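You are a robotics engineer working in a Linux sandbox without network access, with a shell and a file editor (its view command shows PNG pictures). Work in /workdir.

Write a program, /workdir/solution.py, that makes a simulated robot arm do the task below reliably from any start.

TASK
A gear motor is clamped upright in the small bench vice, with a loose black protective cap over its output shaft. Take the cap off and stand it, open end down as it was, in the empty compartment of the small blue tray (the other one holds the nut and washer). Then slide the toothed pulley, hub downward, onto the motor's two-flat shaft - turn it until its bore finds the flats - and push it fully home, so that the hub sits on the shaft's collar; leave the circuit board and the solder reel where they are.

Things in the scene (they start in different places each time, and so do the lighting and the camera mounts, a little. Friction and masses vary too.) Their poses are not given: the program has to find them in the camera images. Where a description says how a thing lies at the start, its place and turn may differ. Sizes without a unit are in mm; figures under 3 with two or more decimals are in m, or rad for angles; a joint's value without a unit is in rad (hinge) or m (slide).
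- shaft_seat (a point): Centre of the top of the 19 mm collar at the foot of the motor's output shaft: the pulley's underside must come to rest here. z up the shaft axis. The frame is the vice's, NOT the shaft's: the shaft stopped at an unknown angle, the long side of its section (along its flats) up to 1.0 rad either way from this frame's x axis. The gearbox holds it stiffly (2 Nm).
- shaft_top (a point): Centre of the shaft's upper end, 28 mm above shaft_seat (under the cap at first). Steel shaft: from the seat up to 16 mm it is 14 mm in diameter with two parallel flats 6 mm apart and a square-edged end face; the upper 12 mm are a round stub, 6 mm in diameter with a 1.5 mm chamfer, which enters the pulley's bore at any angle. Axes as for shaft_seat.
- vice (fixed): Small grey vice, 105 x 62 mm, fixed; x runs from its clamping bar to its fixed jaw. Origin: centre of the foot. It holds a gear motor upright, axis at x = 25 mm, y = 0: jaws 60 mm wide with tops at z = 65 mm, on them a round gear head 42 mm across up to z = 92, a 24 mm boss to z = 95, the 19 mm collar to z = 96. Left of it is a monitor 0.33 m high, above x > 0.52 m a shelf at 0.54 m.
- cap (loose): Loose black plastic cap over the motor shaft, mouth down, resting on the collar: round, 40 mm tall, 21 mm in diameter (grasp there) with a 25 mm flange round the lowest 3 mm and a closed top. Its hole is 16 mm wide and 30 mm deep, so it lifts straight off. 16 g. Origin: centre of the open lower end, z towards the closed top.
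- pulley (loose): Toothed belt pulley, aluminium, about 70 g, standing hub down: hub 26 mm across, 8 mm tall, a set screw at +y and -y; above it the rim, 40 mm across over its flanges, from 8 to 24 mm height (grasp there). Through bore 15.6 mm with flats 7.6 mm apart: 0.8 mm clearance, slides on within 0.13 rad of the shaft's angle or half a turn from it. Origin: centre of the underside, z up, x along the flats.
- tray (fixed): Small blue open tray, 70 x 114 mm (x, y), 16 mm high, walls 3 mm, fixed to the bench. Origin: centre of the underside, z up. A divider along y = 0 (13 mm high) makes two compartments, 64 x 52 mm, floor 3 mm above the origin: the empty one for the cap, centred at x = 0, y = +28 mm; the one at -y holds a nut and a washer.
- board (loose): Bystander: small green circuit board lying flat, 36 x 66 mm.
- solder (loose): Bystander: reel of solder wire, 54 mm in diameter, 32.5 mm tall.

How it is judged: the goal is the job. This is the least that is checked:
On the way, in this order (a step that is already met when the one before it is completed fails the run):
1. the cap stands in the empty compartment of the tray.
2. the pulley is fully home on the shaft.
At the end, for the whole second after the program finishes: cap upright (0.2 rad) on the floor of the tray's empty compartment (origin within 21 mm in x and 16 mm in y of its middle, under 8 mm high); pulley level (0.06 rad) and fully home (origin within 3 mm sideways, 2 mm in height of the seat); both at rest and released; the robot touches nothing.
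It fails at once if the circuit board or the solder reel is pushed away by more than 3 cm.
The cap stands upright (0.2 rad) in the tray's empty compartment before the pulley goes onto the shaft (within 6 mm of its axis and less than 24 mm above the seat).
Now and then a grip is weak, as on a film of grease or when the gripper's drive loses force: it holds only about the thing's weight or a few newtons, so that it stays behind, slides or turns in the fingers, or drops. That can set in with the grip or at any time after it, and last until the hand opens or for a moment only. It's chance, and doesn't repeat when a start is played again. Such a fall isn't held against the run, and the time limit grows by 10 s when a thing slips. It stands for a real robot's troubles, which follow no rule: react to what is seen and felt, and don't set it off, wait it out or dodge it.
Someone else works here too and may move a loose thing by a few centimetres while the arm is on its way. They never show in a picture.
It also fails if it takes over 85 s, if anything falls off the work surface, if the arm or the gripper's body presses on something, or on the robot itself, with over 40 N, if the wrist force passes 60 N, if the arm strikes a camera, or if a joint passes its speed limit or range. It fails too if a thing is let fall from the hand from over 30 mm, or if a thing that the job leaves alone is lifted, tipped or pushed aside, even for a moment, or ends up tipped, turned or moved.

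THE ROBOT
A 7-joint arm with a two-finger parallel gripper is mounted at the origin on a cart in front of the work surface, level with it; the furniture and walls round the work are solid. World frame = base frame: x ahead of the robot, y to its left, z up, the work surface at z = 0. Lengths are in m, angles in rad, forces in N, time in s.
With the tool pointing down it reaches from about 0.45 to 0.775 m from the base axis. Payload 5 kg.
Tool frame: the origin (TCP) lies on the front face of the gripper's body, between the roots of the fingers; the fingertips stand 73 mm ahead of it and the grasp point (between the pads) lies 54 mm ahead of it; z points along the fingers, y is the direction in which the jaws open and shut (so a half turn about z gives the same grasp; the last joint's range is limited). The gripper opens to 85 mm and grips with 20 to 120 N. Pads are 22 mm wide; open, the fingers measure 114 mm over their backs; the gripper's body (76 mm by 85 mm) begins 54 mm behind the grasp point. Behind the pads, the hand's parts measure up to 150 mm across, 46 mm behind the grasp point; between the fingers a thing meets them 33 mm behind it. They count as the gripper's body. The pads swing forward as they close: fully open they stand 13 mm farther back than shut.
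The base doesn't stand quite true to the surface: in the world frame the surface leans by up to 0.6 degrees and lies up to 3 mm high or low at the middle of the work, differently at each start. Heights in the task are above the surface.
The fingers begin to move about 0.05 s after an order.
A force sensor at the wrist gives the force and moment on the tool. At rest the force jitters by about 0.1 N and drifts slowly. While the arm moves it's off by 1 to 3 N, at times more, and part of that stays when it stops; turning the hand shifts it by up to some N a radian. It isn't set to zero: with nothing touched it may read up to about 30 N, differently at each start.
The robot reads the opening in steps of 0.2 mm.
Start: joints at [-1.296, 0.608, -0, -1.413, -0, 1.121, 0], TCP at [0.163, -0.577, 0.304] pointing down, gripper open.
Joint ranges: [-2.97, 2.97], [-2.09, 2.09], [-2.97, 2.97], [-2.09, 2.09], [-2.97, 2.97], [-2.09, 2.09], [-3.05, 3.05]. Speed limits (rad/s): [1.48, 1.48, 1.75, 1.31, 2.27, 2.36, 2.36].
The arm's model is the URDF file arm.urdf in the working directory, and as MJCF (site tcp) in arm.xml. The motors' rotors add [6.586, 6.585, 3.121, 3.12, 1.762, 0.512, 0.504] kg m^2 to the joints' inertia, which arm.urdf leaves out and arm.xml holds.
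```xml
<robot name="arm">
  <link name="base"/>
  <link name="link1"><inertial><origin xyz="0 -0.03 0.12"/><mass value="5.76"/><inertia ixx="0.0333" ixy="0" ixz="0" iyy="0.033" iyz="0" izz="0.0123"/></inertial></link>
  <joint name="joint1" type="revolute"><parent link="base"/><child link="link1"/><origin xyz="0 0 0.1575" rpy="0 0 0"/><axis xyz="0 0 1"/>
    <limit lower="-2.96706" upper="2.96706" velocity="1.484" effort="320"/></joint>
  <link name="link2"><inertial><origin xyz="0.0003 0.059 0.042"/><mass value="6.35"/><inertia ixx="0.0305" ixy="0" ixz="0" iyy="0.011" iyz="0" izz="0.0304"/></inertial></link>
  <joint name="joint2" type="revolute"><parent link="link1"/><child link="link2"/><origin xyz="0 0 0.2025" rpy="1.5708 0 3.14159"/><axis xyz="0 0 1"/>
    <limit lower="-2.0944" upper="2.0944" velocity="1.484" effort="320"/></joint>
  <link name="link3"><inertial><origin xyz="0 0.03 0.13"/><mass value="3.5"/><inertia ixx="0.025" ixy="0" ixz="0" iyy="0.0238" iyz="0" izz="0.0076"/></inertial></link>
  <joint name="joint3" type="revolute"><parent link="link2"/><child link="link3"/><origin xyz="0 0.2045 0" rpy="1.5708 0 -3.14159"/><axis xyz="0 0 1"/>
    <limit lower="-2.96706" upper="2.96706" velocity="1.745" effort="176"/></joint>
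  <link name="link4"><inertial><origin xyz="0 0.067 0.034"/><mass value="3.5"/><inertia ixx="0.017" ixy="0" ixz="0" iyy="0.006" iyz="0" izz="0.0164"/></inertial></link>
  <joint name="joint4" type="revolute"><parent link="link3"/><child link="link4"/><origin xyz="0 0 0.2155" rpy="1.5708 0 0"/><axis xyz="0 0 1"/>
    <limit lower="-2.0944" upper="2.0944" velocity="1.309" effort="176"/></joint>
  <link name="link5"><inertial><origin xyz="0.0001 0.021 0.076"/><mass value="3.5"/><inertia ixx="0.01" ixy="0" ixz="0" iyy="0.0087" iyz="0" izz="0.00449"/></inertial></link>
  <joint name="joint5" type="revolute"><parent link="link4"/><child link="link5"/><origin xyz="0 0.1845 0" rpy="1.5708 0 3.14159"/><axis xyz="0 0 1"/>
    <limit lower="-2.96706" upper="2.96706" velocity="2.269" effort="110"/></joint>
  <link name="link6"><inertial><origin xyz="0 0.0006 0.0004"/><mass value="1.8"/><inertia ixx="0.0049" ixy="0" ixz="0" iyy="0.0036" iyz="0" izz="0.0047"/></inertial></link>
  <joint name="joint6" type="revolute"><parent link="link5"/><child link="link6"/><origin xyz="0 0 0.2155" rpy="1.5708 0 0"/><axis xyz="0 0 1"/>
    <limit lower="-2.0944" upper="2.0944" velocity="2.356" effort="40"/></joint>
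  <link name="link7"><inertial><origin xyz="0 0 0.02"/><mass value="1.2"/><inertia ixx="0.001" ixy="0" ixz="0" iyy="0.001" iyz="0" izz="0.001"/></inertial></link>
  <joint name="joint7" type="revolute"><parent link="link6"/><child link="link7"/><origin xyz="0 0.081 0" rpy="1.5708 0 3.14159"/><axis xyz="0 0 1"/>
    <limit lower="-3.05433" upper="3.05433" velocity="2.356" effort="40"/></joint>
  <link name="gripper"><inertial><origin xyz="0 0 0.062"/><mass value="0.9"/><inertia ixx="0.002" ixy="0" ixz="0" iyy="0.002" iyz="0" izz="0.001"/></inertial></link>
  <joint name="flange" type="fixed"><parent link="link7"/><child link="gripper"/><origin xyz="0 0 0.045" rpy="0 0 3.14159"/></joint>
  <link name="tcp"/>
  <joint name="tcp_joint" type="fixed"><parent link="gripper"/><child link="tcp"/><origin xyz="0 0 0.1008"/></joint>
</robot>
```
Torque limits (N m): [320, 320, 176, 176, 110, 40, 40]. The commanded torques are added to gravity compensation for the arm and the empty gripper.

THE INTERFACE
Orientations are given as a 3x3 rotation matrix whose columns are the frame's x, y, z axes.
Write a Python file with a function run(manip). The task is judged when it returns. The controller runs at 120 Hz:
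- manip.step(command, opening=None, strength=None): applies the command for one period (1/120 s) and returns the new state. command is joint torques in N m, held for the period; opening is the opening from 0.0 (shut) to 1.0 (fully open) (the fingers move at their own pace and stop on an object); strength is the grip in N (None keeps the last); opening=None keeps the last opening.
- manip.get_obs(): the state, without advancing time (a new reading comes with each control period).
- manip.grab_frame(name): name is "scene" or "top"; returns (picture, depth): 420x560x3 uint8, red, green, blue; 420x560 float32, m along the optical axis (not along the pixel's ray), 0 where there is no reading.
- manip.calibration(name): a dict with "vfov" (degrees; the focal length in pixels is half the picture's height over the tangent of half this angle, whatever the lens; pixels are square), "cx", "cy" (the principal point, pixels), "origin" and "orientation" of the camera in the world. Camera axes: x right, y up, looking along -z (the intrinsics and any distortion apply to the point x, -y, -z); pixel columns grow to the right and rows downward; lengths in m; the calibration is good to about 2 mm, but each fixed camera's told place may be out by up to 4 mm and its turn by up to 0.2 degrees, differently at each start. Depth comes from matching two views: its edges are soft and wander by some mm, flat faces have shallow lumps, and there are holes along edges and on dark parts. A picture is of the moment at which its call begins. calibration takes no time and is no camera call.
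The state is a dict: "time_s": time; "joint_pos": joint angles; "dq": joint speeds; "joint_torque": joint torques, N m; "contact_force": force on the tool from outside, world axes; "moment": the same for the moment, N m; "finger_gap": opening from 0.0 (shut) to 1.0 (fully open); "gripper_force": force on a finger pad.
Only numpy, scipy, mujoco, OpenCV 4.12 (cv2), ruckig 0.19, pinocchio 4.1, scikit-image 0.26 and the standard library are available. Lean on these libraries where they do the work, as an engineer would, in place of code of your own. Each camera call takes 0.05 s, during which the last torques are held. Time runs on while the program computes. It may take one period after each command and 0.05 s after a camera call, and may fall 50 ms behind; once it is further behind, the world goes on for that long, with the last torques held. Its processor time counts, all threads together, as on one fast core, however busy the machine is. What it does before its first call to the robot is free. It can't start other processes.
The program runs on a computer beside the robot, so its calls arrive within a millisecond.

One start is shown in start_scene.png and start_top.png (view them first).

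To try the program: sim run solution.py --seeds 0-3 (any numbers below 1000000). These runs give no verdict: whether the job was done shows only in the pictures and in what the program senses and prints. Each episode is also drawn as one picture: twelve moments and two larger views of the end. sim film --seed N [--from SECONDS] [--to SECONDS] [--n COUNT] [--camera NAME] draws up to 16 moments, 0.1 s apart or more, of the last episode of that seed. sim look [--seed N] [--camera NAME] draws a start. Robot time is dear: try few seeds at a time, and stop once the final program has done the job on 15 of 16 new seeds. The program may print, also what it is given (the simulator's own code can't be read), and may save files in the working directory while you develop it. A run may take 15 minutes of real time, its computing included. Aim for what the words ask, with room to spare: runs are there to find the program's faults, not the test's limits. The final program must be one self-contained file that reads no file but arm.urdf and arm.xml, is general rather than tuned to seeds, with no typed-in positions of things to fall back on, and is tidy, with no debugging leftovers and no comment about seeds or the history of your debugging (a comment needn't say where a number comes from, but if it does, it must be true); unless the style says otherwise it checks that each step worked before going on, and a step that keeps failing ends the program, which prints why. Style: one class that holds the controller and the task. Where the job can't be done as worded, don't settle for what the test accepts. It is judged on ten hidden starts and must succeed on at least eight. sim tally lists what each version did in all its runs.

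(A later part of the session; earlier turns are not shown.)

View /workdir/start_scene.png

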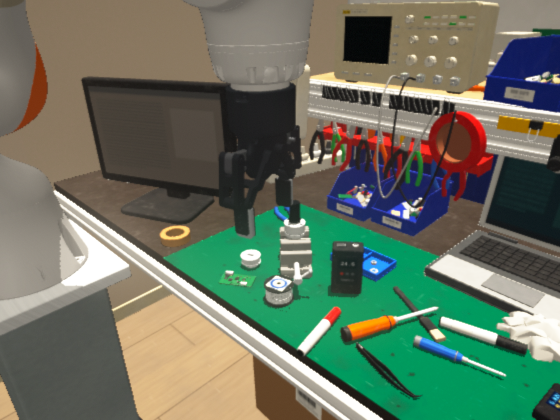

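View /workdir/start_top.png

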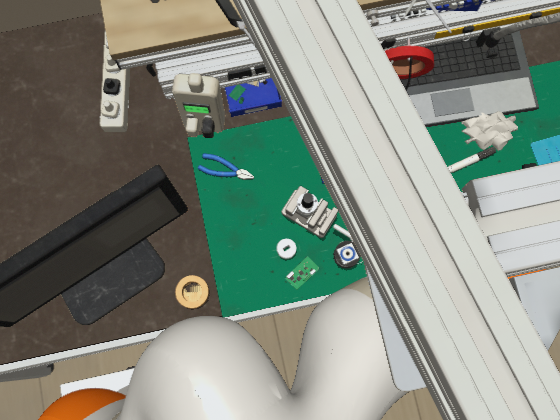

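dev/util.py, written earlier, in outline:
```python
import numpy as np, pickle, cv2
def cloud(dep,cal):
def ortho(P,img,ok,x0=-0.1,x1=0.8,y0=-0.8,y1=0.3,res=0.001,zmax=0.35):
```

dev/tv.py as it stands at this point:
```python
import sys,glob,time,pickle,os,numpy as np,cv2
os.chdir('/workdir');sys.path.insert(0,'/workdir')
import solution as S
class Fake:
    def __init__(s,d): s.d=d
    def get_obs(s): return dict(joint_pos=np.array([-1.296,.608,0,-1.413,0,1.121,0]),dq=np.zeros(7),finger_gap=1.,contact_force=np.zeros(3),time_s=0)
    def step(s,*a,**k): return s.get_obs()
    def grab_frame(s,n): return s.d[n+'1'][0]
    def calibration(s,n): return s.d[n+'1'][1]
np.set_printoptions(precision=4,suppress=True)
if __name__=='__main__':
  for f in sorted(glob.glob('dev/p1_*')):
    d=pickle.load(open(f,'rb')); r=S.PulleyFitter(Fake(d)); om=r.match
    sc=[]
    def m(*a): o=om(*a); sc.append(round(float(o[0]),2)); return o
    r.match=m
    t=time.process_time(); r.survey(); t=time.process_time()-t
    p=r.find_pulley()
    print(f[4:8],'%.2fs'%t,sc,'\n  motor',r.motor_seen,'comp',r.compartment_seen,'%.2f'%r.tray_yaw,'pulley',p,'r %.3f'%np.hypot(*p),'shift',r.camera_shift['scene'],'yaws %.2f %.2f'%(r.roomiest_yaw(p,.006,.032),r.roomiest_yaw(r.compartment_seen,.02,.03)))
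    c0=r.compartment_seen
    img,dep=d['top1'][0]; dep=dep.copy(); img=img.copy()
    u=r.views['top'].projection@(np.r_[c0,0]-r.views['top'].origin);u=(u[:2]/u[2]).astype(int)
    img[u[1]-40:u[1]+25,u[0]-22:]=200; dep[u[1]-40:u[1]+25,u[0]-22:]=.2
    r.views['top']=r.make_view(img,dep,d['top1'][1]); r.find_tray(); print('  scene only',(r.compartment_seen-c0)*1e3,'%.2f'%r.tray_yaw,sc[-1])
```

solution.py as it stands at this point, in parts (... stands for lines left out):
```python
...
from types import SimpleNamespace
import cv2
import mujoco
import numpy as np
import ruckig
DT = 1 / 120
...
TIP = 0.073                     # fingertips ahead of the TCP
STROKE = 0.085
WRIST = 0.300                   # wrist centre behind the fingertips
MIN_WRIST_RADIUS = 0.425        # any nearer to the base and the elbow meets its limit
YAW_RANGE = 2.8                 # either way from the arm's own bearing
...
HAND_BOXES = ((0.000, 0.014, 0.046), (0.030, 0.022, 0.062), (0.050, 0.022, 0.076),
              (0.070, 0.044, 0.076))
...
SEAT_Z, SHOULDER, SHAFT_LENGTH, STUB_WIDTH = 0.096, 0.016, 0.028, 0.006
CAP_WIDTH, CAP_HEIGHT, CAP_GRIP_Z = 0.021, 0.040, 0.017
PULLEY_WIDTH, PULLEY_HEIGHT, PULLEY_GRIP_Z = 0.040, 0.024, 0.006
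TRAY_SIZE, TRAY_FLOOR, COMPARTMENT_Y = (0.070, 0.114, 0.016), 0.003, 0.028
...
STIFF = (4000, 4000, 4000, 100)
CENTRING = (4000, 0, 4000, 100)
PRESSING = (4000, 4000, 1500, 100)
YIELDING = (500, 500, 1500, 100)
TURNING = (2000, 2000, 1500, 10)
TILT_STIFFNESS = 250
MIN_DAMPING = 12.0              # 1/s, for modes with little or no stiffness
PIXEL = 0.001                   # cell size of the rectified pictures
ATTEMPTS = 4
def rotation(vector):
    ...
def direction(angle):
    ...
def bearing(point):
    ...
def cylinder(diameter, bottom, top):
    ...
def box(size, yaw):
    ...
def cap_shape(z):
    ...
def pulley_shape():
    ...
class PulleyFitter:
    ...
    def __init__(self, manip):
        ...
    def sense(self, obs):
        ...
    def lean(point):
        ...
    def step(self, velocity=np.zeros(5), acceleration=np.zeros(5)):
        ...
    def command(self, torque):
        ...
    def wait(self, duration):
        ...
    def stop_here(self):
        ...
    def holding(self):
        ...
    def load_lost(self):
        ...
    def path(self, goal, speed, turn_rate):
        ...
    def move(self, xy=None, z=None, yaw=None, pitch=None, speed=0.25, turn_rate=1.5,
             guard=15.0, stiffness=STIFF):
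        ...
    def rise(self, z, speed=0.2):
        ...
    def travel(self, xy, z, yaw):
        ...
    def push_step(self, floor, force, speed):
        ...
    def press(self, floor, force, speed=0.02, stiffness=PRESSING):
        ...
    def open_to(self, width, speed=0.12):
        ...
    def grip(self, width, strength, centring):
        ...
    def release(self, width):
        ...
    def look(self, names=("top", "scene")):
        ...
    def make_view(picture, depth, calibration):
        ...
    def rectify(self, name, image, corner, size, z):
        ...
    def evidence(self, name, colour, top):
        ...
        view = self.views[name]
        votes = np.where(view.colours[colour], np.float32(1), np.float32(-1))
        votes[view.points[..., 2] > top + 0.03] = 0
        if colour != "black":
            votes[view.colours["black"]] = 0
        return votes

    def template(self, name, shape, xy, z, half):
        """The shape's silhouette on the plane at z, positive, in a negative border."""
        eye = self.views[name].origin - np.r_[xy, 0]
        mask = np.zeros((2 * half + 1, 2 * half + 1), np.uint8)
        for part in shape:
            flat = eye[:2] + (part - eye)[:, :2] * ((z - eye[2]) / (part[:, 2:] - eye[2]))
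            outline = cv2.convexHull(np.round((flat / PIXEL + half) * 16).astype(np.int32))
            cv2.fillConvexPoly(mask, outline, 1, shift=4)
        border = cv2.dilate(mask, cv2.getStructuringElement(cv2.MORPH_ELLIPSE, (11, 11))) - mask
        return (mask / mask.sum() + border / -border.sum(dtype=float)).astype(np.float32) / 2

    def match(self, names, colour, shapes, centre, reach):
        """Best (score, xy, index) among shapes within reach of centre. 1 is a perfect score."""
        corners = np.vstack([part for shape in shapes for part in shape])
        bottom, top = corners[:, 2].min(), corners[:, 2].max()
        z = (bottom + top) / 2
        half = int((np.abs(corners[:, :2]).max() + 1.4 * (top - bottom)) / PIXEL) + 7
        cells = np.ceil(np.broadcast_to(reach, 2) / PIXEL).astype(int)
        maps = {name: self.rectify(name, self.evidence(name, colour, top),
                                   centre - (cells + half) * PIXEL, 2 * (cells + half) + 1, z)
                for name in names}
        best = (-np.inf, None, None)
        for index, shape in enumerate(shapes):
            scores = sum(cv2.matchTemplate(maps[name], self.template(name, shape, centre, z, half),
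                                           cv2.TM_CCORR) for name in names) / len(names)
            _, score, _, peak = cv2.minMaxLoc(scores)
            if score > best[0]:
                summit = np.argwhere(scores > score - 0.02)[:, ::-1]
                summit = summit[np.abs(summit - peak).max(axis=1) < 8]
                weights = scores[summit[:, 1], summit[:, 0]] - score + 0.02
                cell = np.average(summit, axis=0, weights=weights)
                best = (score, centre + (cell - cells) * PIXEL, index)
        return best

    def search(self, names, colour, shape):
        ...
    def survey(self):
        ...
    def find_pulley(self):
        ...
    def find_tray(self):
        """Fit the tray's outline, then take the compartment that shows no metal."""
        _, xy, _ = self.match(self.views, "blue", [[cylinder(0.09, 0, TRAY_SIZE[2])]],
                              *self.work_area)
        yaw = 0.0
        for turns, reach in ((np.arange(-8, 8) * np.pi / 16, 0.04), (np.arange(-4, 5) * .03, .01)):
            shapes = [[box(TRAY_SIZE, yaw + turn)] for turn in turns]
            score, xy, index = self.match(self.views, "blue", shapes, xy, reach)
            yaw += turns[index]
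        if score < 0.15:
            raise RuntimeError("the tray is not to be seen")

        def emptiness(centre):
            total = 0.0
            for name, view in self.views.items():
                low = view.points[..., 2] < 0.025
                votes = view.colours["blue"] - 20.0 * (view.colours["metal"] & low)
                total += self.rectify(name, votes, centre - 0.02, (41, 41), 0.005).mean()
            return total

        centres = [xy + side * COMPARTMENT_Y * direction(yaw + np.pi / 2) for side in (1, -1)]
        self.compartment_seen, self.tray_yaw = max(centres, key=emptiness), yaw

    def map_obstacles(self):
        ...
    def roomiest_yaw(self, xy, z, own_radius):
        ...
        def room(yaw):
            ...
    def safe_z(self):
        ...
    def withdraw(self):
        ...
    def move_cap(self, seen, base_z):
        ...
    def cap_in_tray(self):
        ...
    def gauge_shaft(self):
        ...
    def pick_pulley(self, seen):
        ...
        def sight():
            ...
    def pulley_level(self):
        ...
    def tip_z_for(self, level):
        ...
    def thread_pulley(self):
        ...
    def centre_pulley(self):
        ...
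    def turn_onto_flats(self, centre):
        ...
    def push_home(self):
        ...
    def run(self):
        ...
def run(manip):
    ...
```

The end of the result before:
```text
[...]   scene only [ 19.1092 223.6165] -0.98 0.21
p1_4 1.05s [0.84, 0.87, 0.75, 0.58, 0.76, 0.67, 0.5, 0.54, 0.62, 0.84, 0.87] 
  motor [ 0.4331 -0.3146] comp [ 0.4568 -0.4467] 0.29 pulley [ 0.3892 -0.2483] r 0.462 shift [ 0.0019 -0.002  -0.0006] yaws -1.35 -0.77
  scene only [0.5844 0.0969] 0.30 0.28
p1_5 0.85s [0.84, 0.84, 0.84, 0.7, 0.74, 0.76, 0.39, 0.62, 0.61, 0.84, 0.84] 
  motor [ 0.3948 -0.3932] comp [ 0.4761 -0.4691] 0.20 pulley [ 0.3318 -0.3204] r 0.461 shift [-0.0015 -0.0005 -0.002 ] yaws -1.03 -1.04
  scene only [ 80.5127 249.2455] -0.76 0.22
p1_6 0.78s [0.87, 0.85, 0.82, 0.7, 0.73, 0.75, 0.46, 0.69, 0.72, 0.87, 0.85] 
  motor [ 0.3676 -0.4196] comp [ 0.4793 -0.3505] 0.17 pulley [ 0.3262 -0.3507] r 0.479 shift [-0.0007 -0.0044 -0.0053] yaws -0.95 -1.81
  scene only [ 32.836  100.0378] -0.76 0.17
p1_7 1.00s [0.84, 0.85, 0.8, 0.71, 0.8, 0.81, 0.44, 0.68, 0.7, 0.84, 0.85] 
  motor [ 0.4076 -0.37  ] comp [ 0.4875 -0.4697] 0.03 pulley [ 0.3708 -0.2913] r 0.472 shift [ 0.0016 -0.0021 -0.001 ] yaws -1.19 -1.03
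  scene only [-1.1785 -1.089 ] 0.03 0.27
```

```bash
cd /workdir; python - <<'E'
s=open('solution.py').read()
s=s.replace('''    def template(self, name, shape, xy, z, half):
        """The shape's silhouette on the plane at z, positive, in a negative border."""''','''    def template(self, name, shape, xy, z, half, bordered):
        """The shape's silhouette on the plane at z: positive, with a negative border if asked."""''')
s=s.replace('''        border = cv2.dilate(mask,''','''        if not bordered:
            return (mask / mask.sum()).astype(np.float32)
        border = cv2.dilate(mask,''')
s=s.replace("shapes, centre, reach):","shapes, centre, reach, bordered=True):")
s=s.replace('''            scores = sum(cv2.matchTemplate(maps[name], self.template(name, shape, centre, z, half),
                                           cv2.TM_CCORR) for name in names) / len(names)
''','''            templates = {name: self.template(name, shape, centre, z, half, bordered)
                         for name in names}
            scores = sum(cv2.matchTemplate(maps[name], templates[name], cv2.TM_CCORR)
                         for name in names) / len(names)
''')
s=s.replace("[[cylinder(0.09, 0, TRAY_SIZE[2])]],\n                              *self.work_area)","[[cylinder(0.07, 0, TRAY_SIZE[2])]],\n                              *self.work_area, bordered=False)")
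s=s.replace('"blue", shapes, xy, reach)','"blue", shapes, xy, reach, bordered=False)')
s=s.replace("if score < 0.15:","if score < 0.1:")
open('solution.py','w').write(s)
E
python dev/tv.py
cat > dev/wrap.py <<'E'
import sys,pickle,numpy as np,time
sys.path.insert(0,'/workdir')
import solution as S
np.set_printoptions(precision=4,suppress=True)
class Logged(S.PulleyFitter):
    log=[];pics=[];ev=[]
    def command(s,t):
        super().command(t);o=s.obs
        s.log.append(np.r_[o['time_s'],s.tip,s.target,o['contact_force'],o['moment'],s.gap,o['gripper_force'],s.opening,o['joint_pos']])
    def make_view(s,p,d,c):
        s.pics.append((s.obs['time_s'],p,d,c)); return S.PulleyFitter.make_view(p,d,c)
def run(m):
    r=Logged(m)
    try: r.run()
    except RuntimeError as e: print('Stopped:',e)
    finally:
        print('end t=%.1f'%r.obs['time_s'])
        pickle.dump(dict(log=np.array(r.log),pics=r.pics,trace=getattr(r,'trace',None)),open('/workdir/dev/log_%d.pkl'%(time.time()*1000%1e9 if 0 else abs(r.pics[0][3]['origin'][0])*1e6),'wb'))
E
cat > dev/pl.py <<'E'
from util import *
import sys,glob,os
f=sys.argv[1] if sys.argv[1]!='last' else max(glob.glob('log_*'),key=os.path.getmtime)
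L=pickle.load(open(f,'rb'))['log'];F0=L[0,9:15].copy()
if len(sys.argv)>2: L=L[(L[:,0]>float(sys.argv[2]))&(L[:,0]<float(sys.argv[3]))]
t=L[:,0]
plot(t,[('xy',L[:,1:3]-L[-1,1:3]),('z',L[:,[3,6]]),('err',L[:,4:7]-L[:,1:4]),('yaw',L[:,7]),('F',L[:,9:12]-F0[:3]),('M',L[:,12:15]-F0[3:]),('gap',L[:,[15,17]]),('gf',L[:,16])],'d.png',W=1800,H=170)
E
```

```text
Traceback (most recent call last):
  File "/workdir/dev/tv.py", line 17, in <module>
    t=time.process_time(); r.survey(); t=time.process_time()-t
                           ~~~~~~~~^^
  File "/workdir/solution.py", line 371, in survey
    self.find_tray()
    ~~~~~~~~~~~~~~^^
  File "/workdir/solution.py", line 380, in find_tray
    _, xy, _ = self.match(self.views, "blue", [[cylinder(0.07, 0, TRAY_SIZE[2])]],
               ~~~~~~~~~~^^^^^^^^^^^^^^^^^^^^^^^^^^^^^^^^^^^^^^^^^^^^^^^^^^^^^^^^^
TypeError: m() got an unexpected keyword argument 'bordered'
```

```bash
cd /workdir; sed -i 's/def m(\*a): o=om(\*a)/def m(*a,**k): o=om(*a,**k)/' dev/tv.py; python dev/tv.py
```

```text
p1_0 1.04s [0.85, 0.84, 0.75, 0.68, 0.79, 0.77, 0.81, 0.65, 0.65, 0.85, 0.84] 
  motor [ 0.3876 -0.3572] comp [ 0.4874 -0.4297] -0.20 pulley [ 0.345  -0.2711] r 0.439 shift [ 0.0004 -0.0034 -0.0042] yaws -1.06 -1.25
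  scene only [-0.2197 -1.7862] -0.23 0.22
p1_1 1.11s [0.83, 0.85, 0.72, 0.67, 0.79, 0.77, 0.6, 0.51, 0.53, 0.83, 0.85] 
  motor [ 0.4435 -0.3251] comp [ 0.4821 -0.4616] -0.09 pulley [ 0.4105 -0.2428] r 0.477 shift [-0.0016 -0.0015 -0.0036] yaws -1.45 -1.42
  scene only [1.5418 0.1161] -0.09 0.19
p1_2 1.06s [0.84, 0.84, 0.84, 0.7, 0.79, 0.79, 0.57, 0.47, 0.49, 0.84, 0.84] 
  motor [ 0.4091 -0.3719] comp [ 0.4859 -0.4595] 0.06 pulley [ 0.3601 -0.2956] r 0.466 shift [ 0.0048 -0.0041 -0.0002] yaws -0.95 -1.28
  scene only [-1.0045 -0.5873] 0.06 0.18
p1_3 1.02s [0.85, 0.85, 0.84, 0.66, 0.81, 0.79, 0.56, 0.51, 0.51, 0.85, 0.85] 
  motor [ 0.4265 -0.3019] comp [ 0.4848 -0.4662] -0.03 pulley [ 0.3705 -0.2465] r 0.445 shift [-0.0053  0.0038 -0.0004] yaws -0.72 -1.16
  scene only [-0.8277 -0.6559] -0.03 0.19
p1_4 1.02s [0.84, 0.87, 0.75, 0.58, 0.76, 0.67, 0.75, 0.48, 0.51, 0.84, 0.87] 
  motor [ 0.4331 -0.3146] comp [ 0.4567 -0.4474] 0.29 pulley [ 0.3892 -0.2483] r 0.462 shift [ 0.0019 -0.002  -0.0006] yaws -1.35 -0.78
  scene only [0.0378 0.7488] 0.29 0.19
p1_5 1.02s [0.84, 0.84, 0.84, 0.7, 0.74, 0.76, 0.53, 0.48, 0.49, 0.84, 0.84] 
  motor [ 0.3948 -0.3932] comp [ 0.4759 -0.4697] 0.20 pulley [ 0.3318 -0.3204] r 0.461 shift [-0.0015 -0.0005 -0.002 ] yaws -1.03 -1.04
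  scene only [-1.0747 -0.5056] 0.20 0.16
p1_6 1.04s [0.87, 0.85, 0.82, 0.7, 0.73, 0.75, 0.82, 0.72, 0.72, 0.87, 0.85] 
  motor [ 0.3676 -0.4196] comp [ 0.479  -0.3502] 0.17 pulley [ 0.3262 -0.3507] r 0.479 shift [-0.0007 -0.0044 -0.0053] yaws -0.95 -1.81
  scene only [-1.1568 -0.3336] 0.17 0.29
p1_7 1.02s [0.84, 0.85, 0.8, 0.71, 0.8, 0.81, 0.65, 0.59, 0.59, 0.84, 0.85] 
  motor [ 0.4076 -0.37  ] comp [ 0.4873 -0.4697] 0.03 pulley [ 0.3708 -0.2913] r 0.472 shift [ 0.0016 -0.0021 -0.001 ] yaws -1.19 -1.03
  scene only [-1.2649 -1.3788] 0.00 0.17
```

```bash
cd /workdir; sed -i 's/if score < 0.1:/if score < 0.06:/' solution.py; sim run dev/wrap.py --seeds 0; cd dev; python pl.py last
```

View /workdir/dev/d.png

```text
seed 0: ran (45.09 s, 0.33 s of it while the program computed)
  peaks (forces smoothed over 0.04 s; joint_speed as a share of its limit): {'wrist_N': 18.05, 'joint_speed': 0.64}
  printed:
    [ 0.3876 -0.3572] [ 0.4874 -0.4297] -0.19634954084936207 {'top': array([0., 0., 0.]), 'scene': array([ 0.0005, -0.0034, -0.0042])}
    None [-0.0023 -0.0008] 11.0333
    None [-0.0035  0.0004] 0.004323694624217913 19.775
    cap fits [(0.7486527562141418, array([ 0.4879, -0.4302]), 0), (0.5721613764762878, array([ 0.4877, -0.4342]), 0)] [ 0.4874 -0.4297]
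    hover 0.7847310304641724 0.7855525612831116 [-0.     -0.0004]
    [ 0.345  -0.2711] None 0.03718998829039812 28.075
    threaded 0.01795102227364867 [-0.0007  0.0006]
    None
    slot 0.006907975153412349 [-0.0007  0.0016]
    shoulder 0.015831597122321933
    dropped at 1.4116666666666666
    True
    level -0.00011780761810273321 38.625
    home 6.090248382753516e-05
    end t=43.8
seed 0 drawn, picture: /workdir/pics/film_18_0.png
1 run
```

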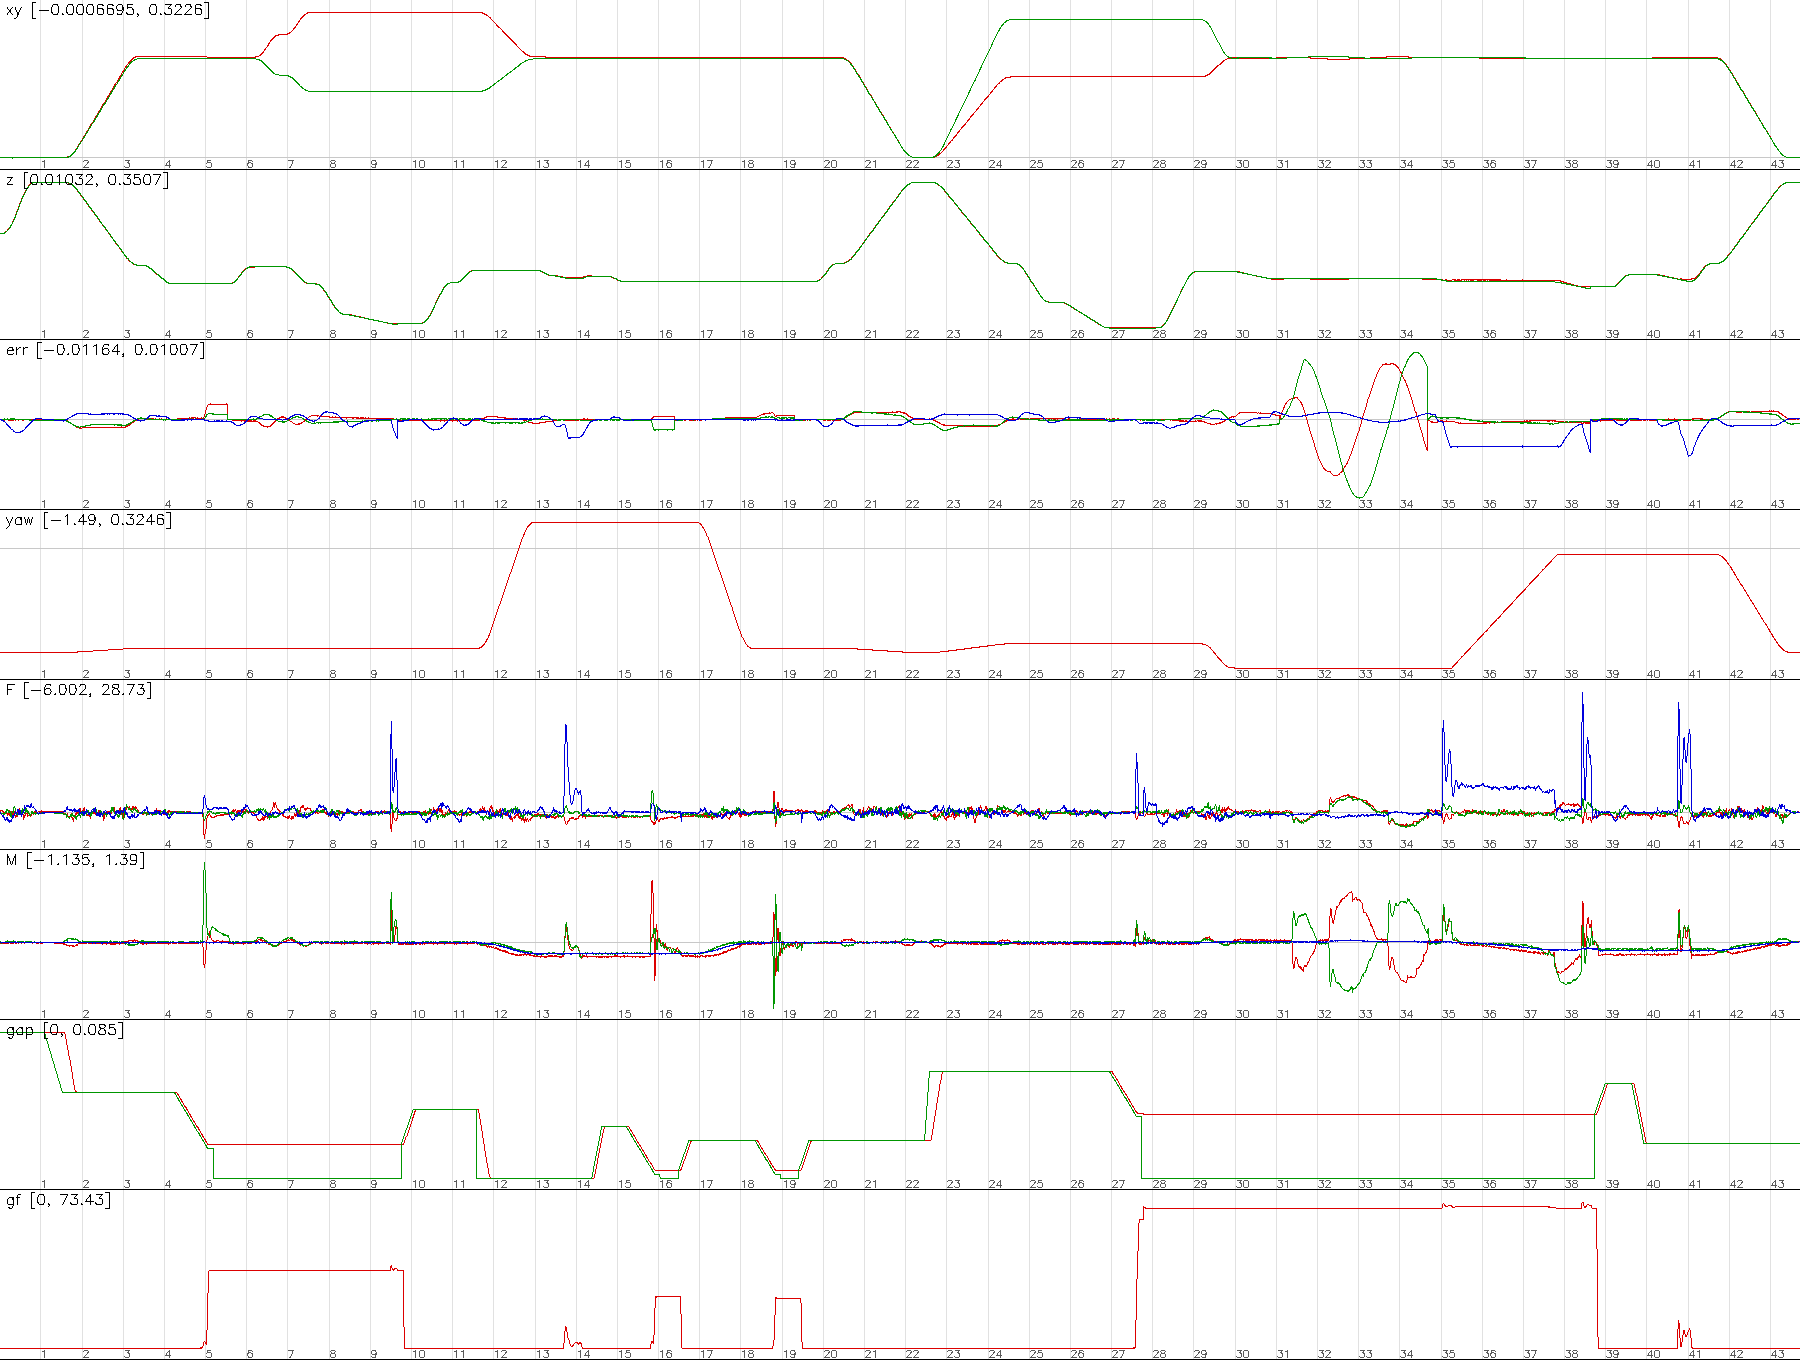

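```bash
cd /workdir/dev; cat > tr.py <<'E'
from util import *
import sys,glob,os
fs=sorted(glob.glob('log_*'),key=os.path.getmtime)[-int(sys.argv[1]):]
out=[]
for f in fs:
    t=pickle.load(open(f,'rb'))['trace']; im=np.full((400,400,3),255,np.uint8)
    if t is not None:
        p=((t-t[0])*25000+200).astype(int)
        for k in range(0,400,25): im[k]=im[:,k]=220
        for i,a in enumerate(p): cv2.circle(im,tuple(a.tolist()),2,(int(255-255*i/len(p)),0,int(255*i/len(p))),-1)
    out.append(im)
cv2.imwrite('o.png',np.hstack(out))
E
python tr.py 1; python pl.py last 26.5 36
```

View /workdir/dev/o.png

View /workdir/pics/film_18_0.png

View /workdir/dev/d.png

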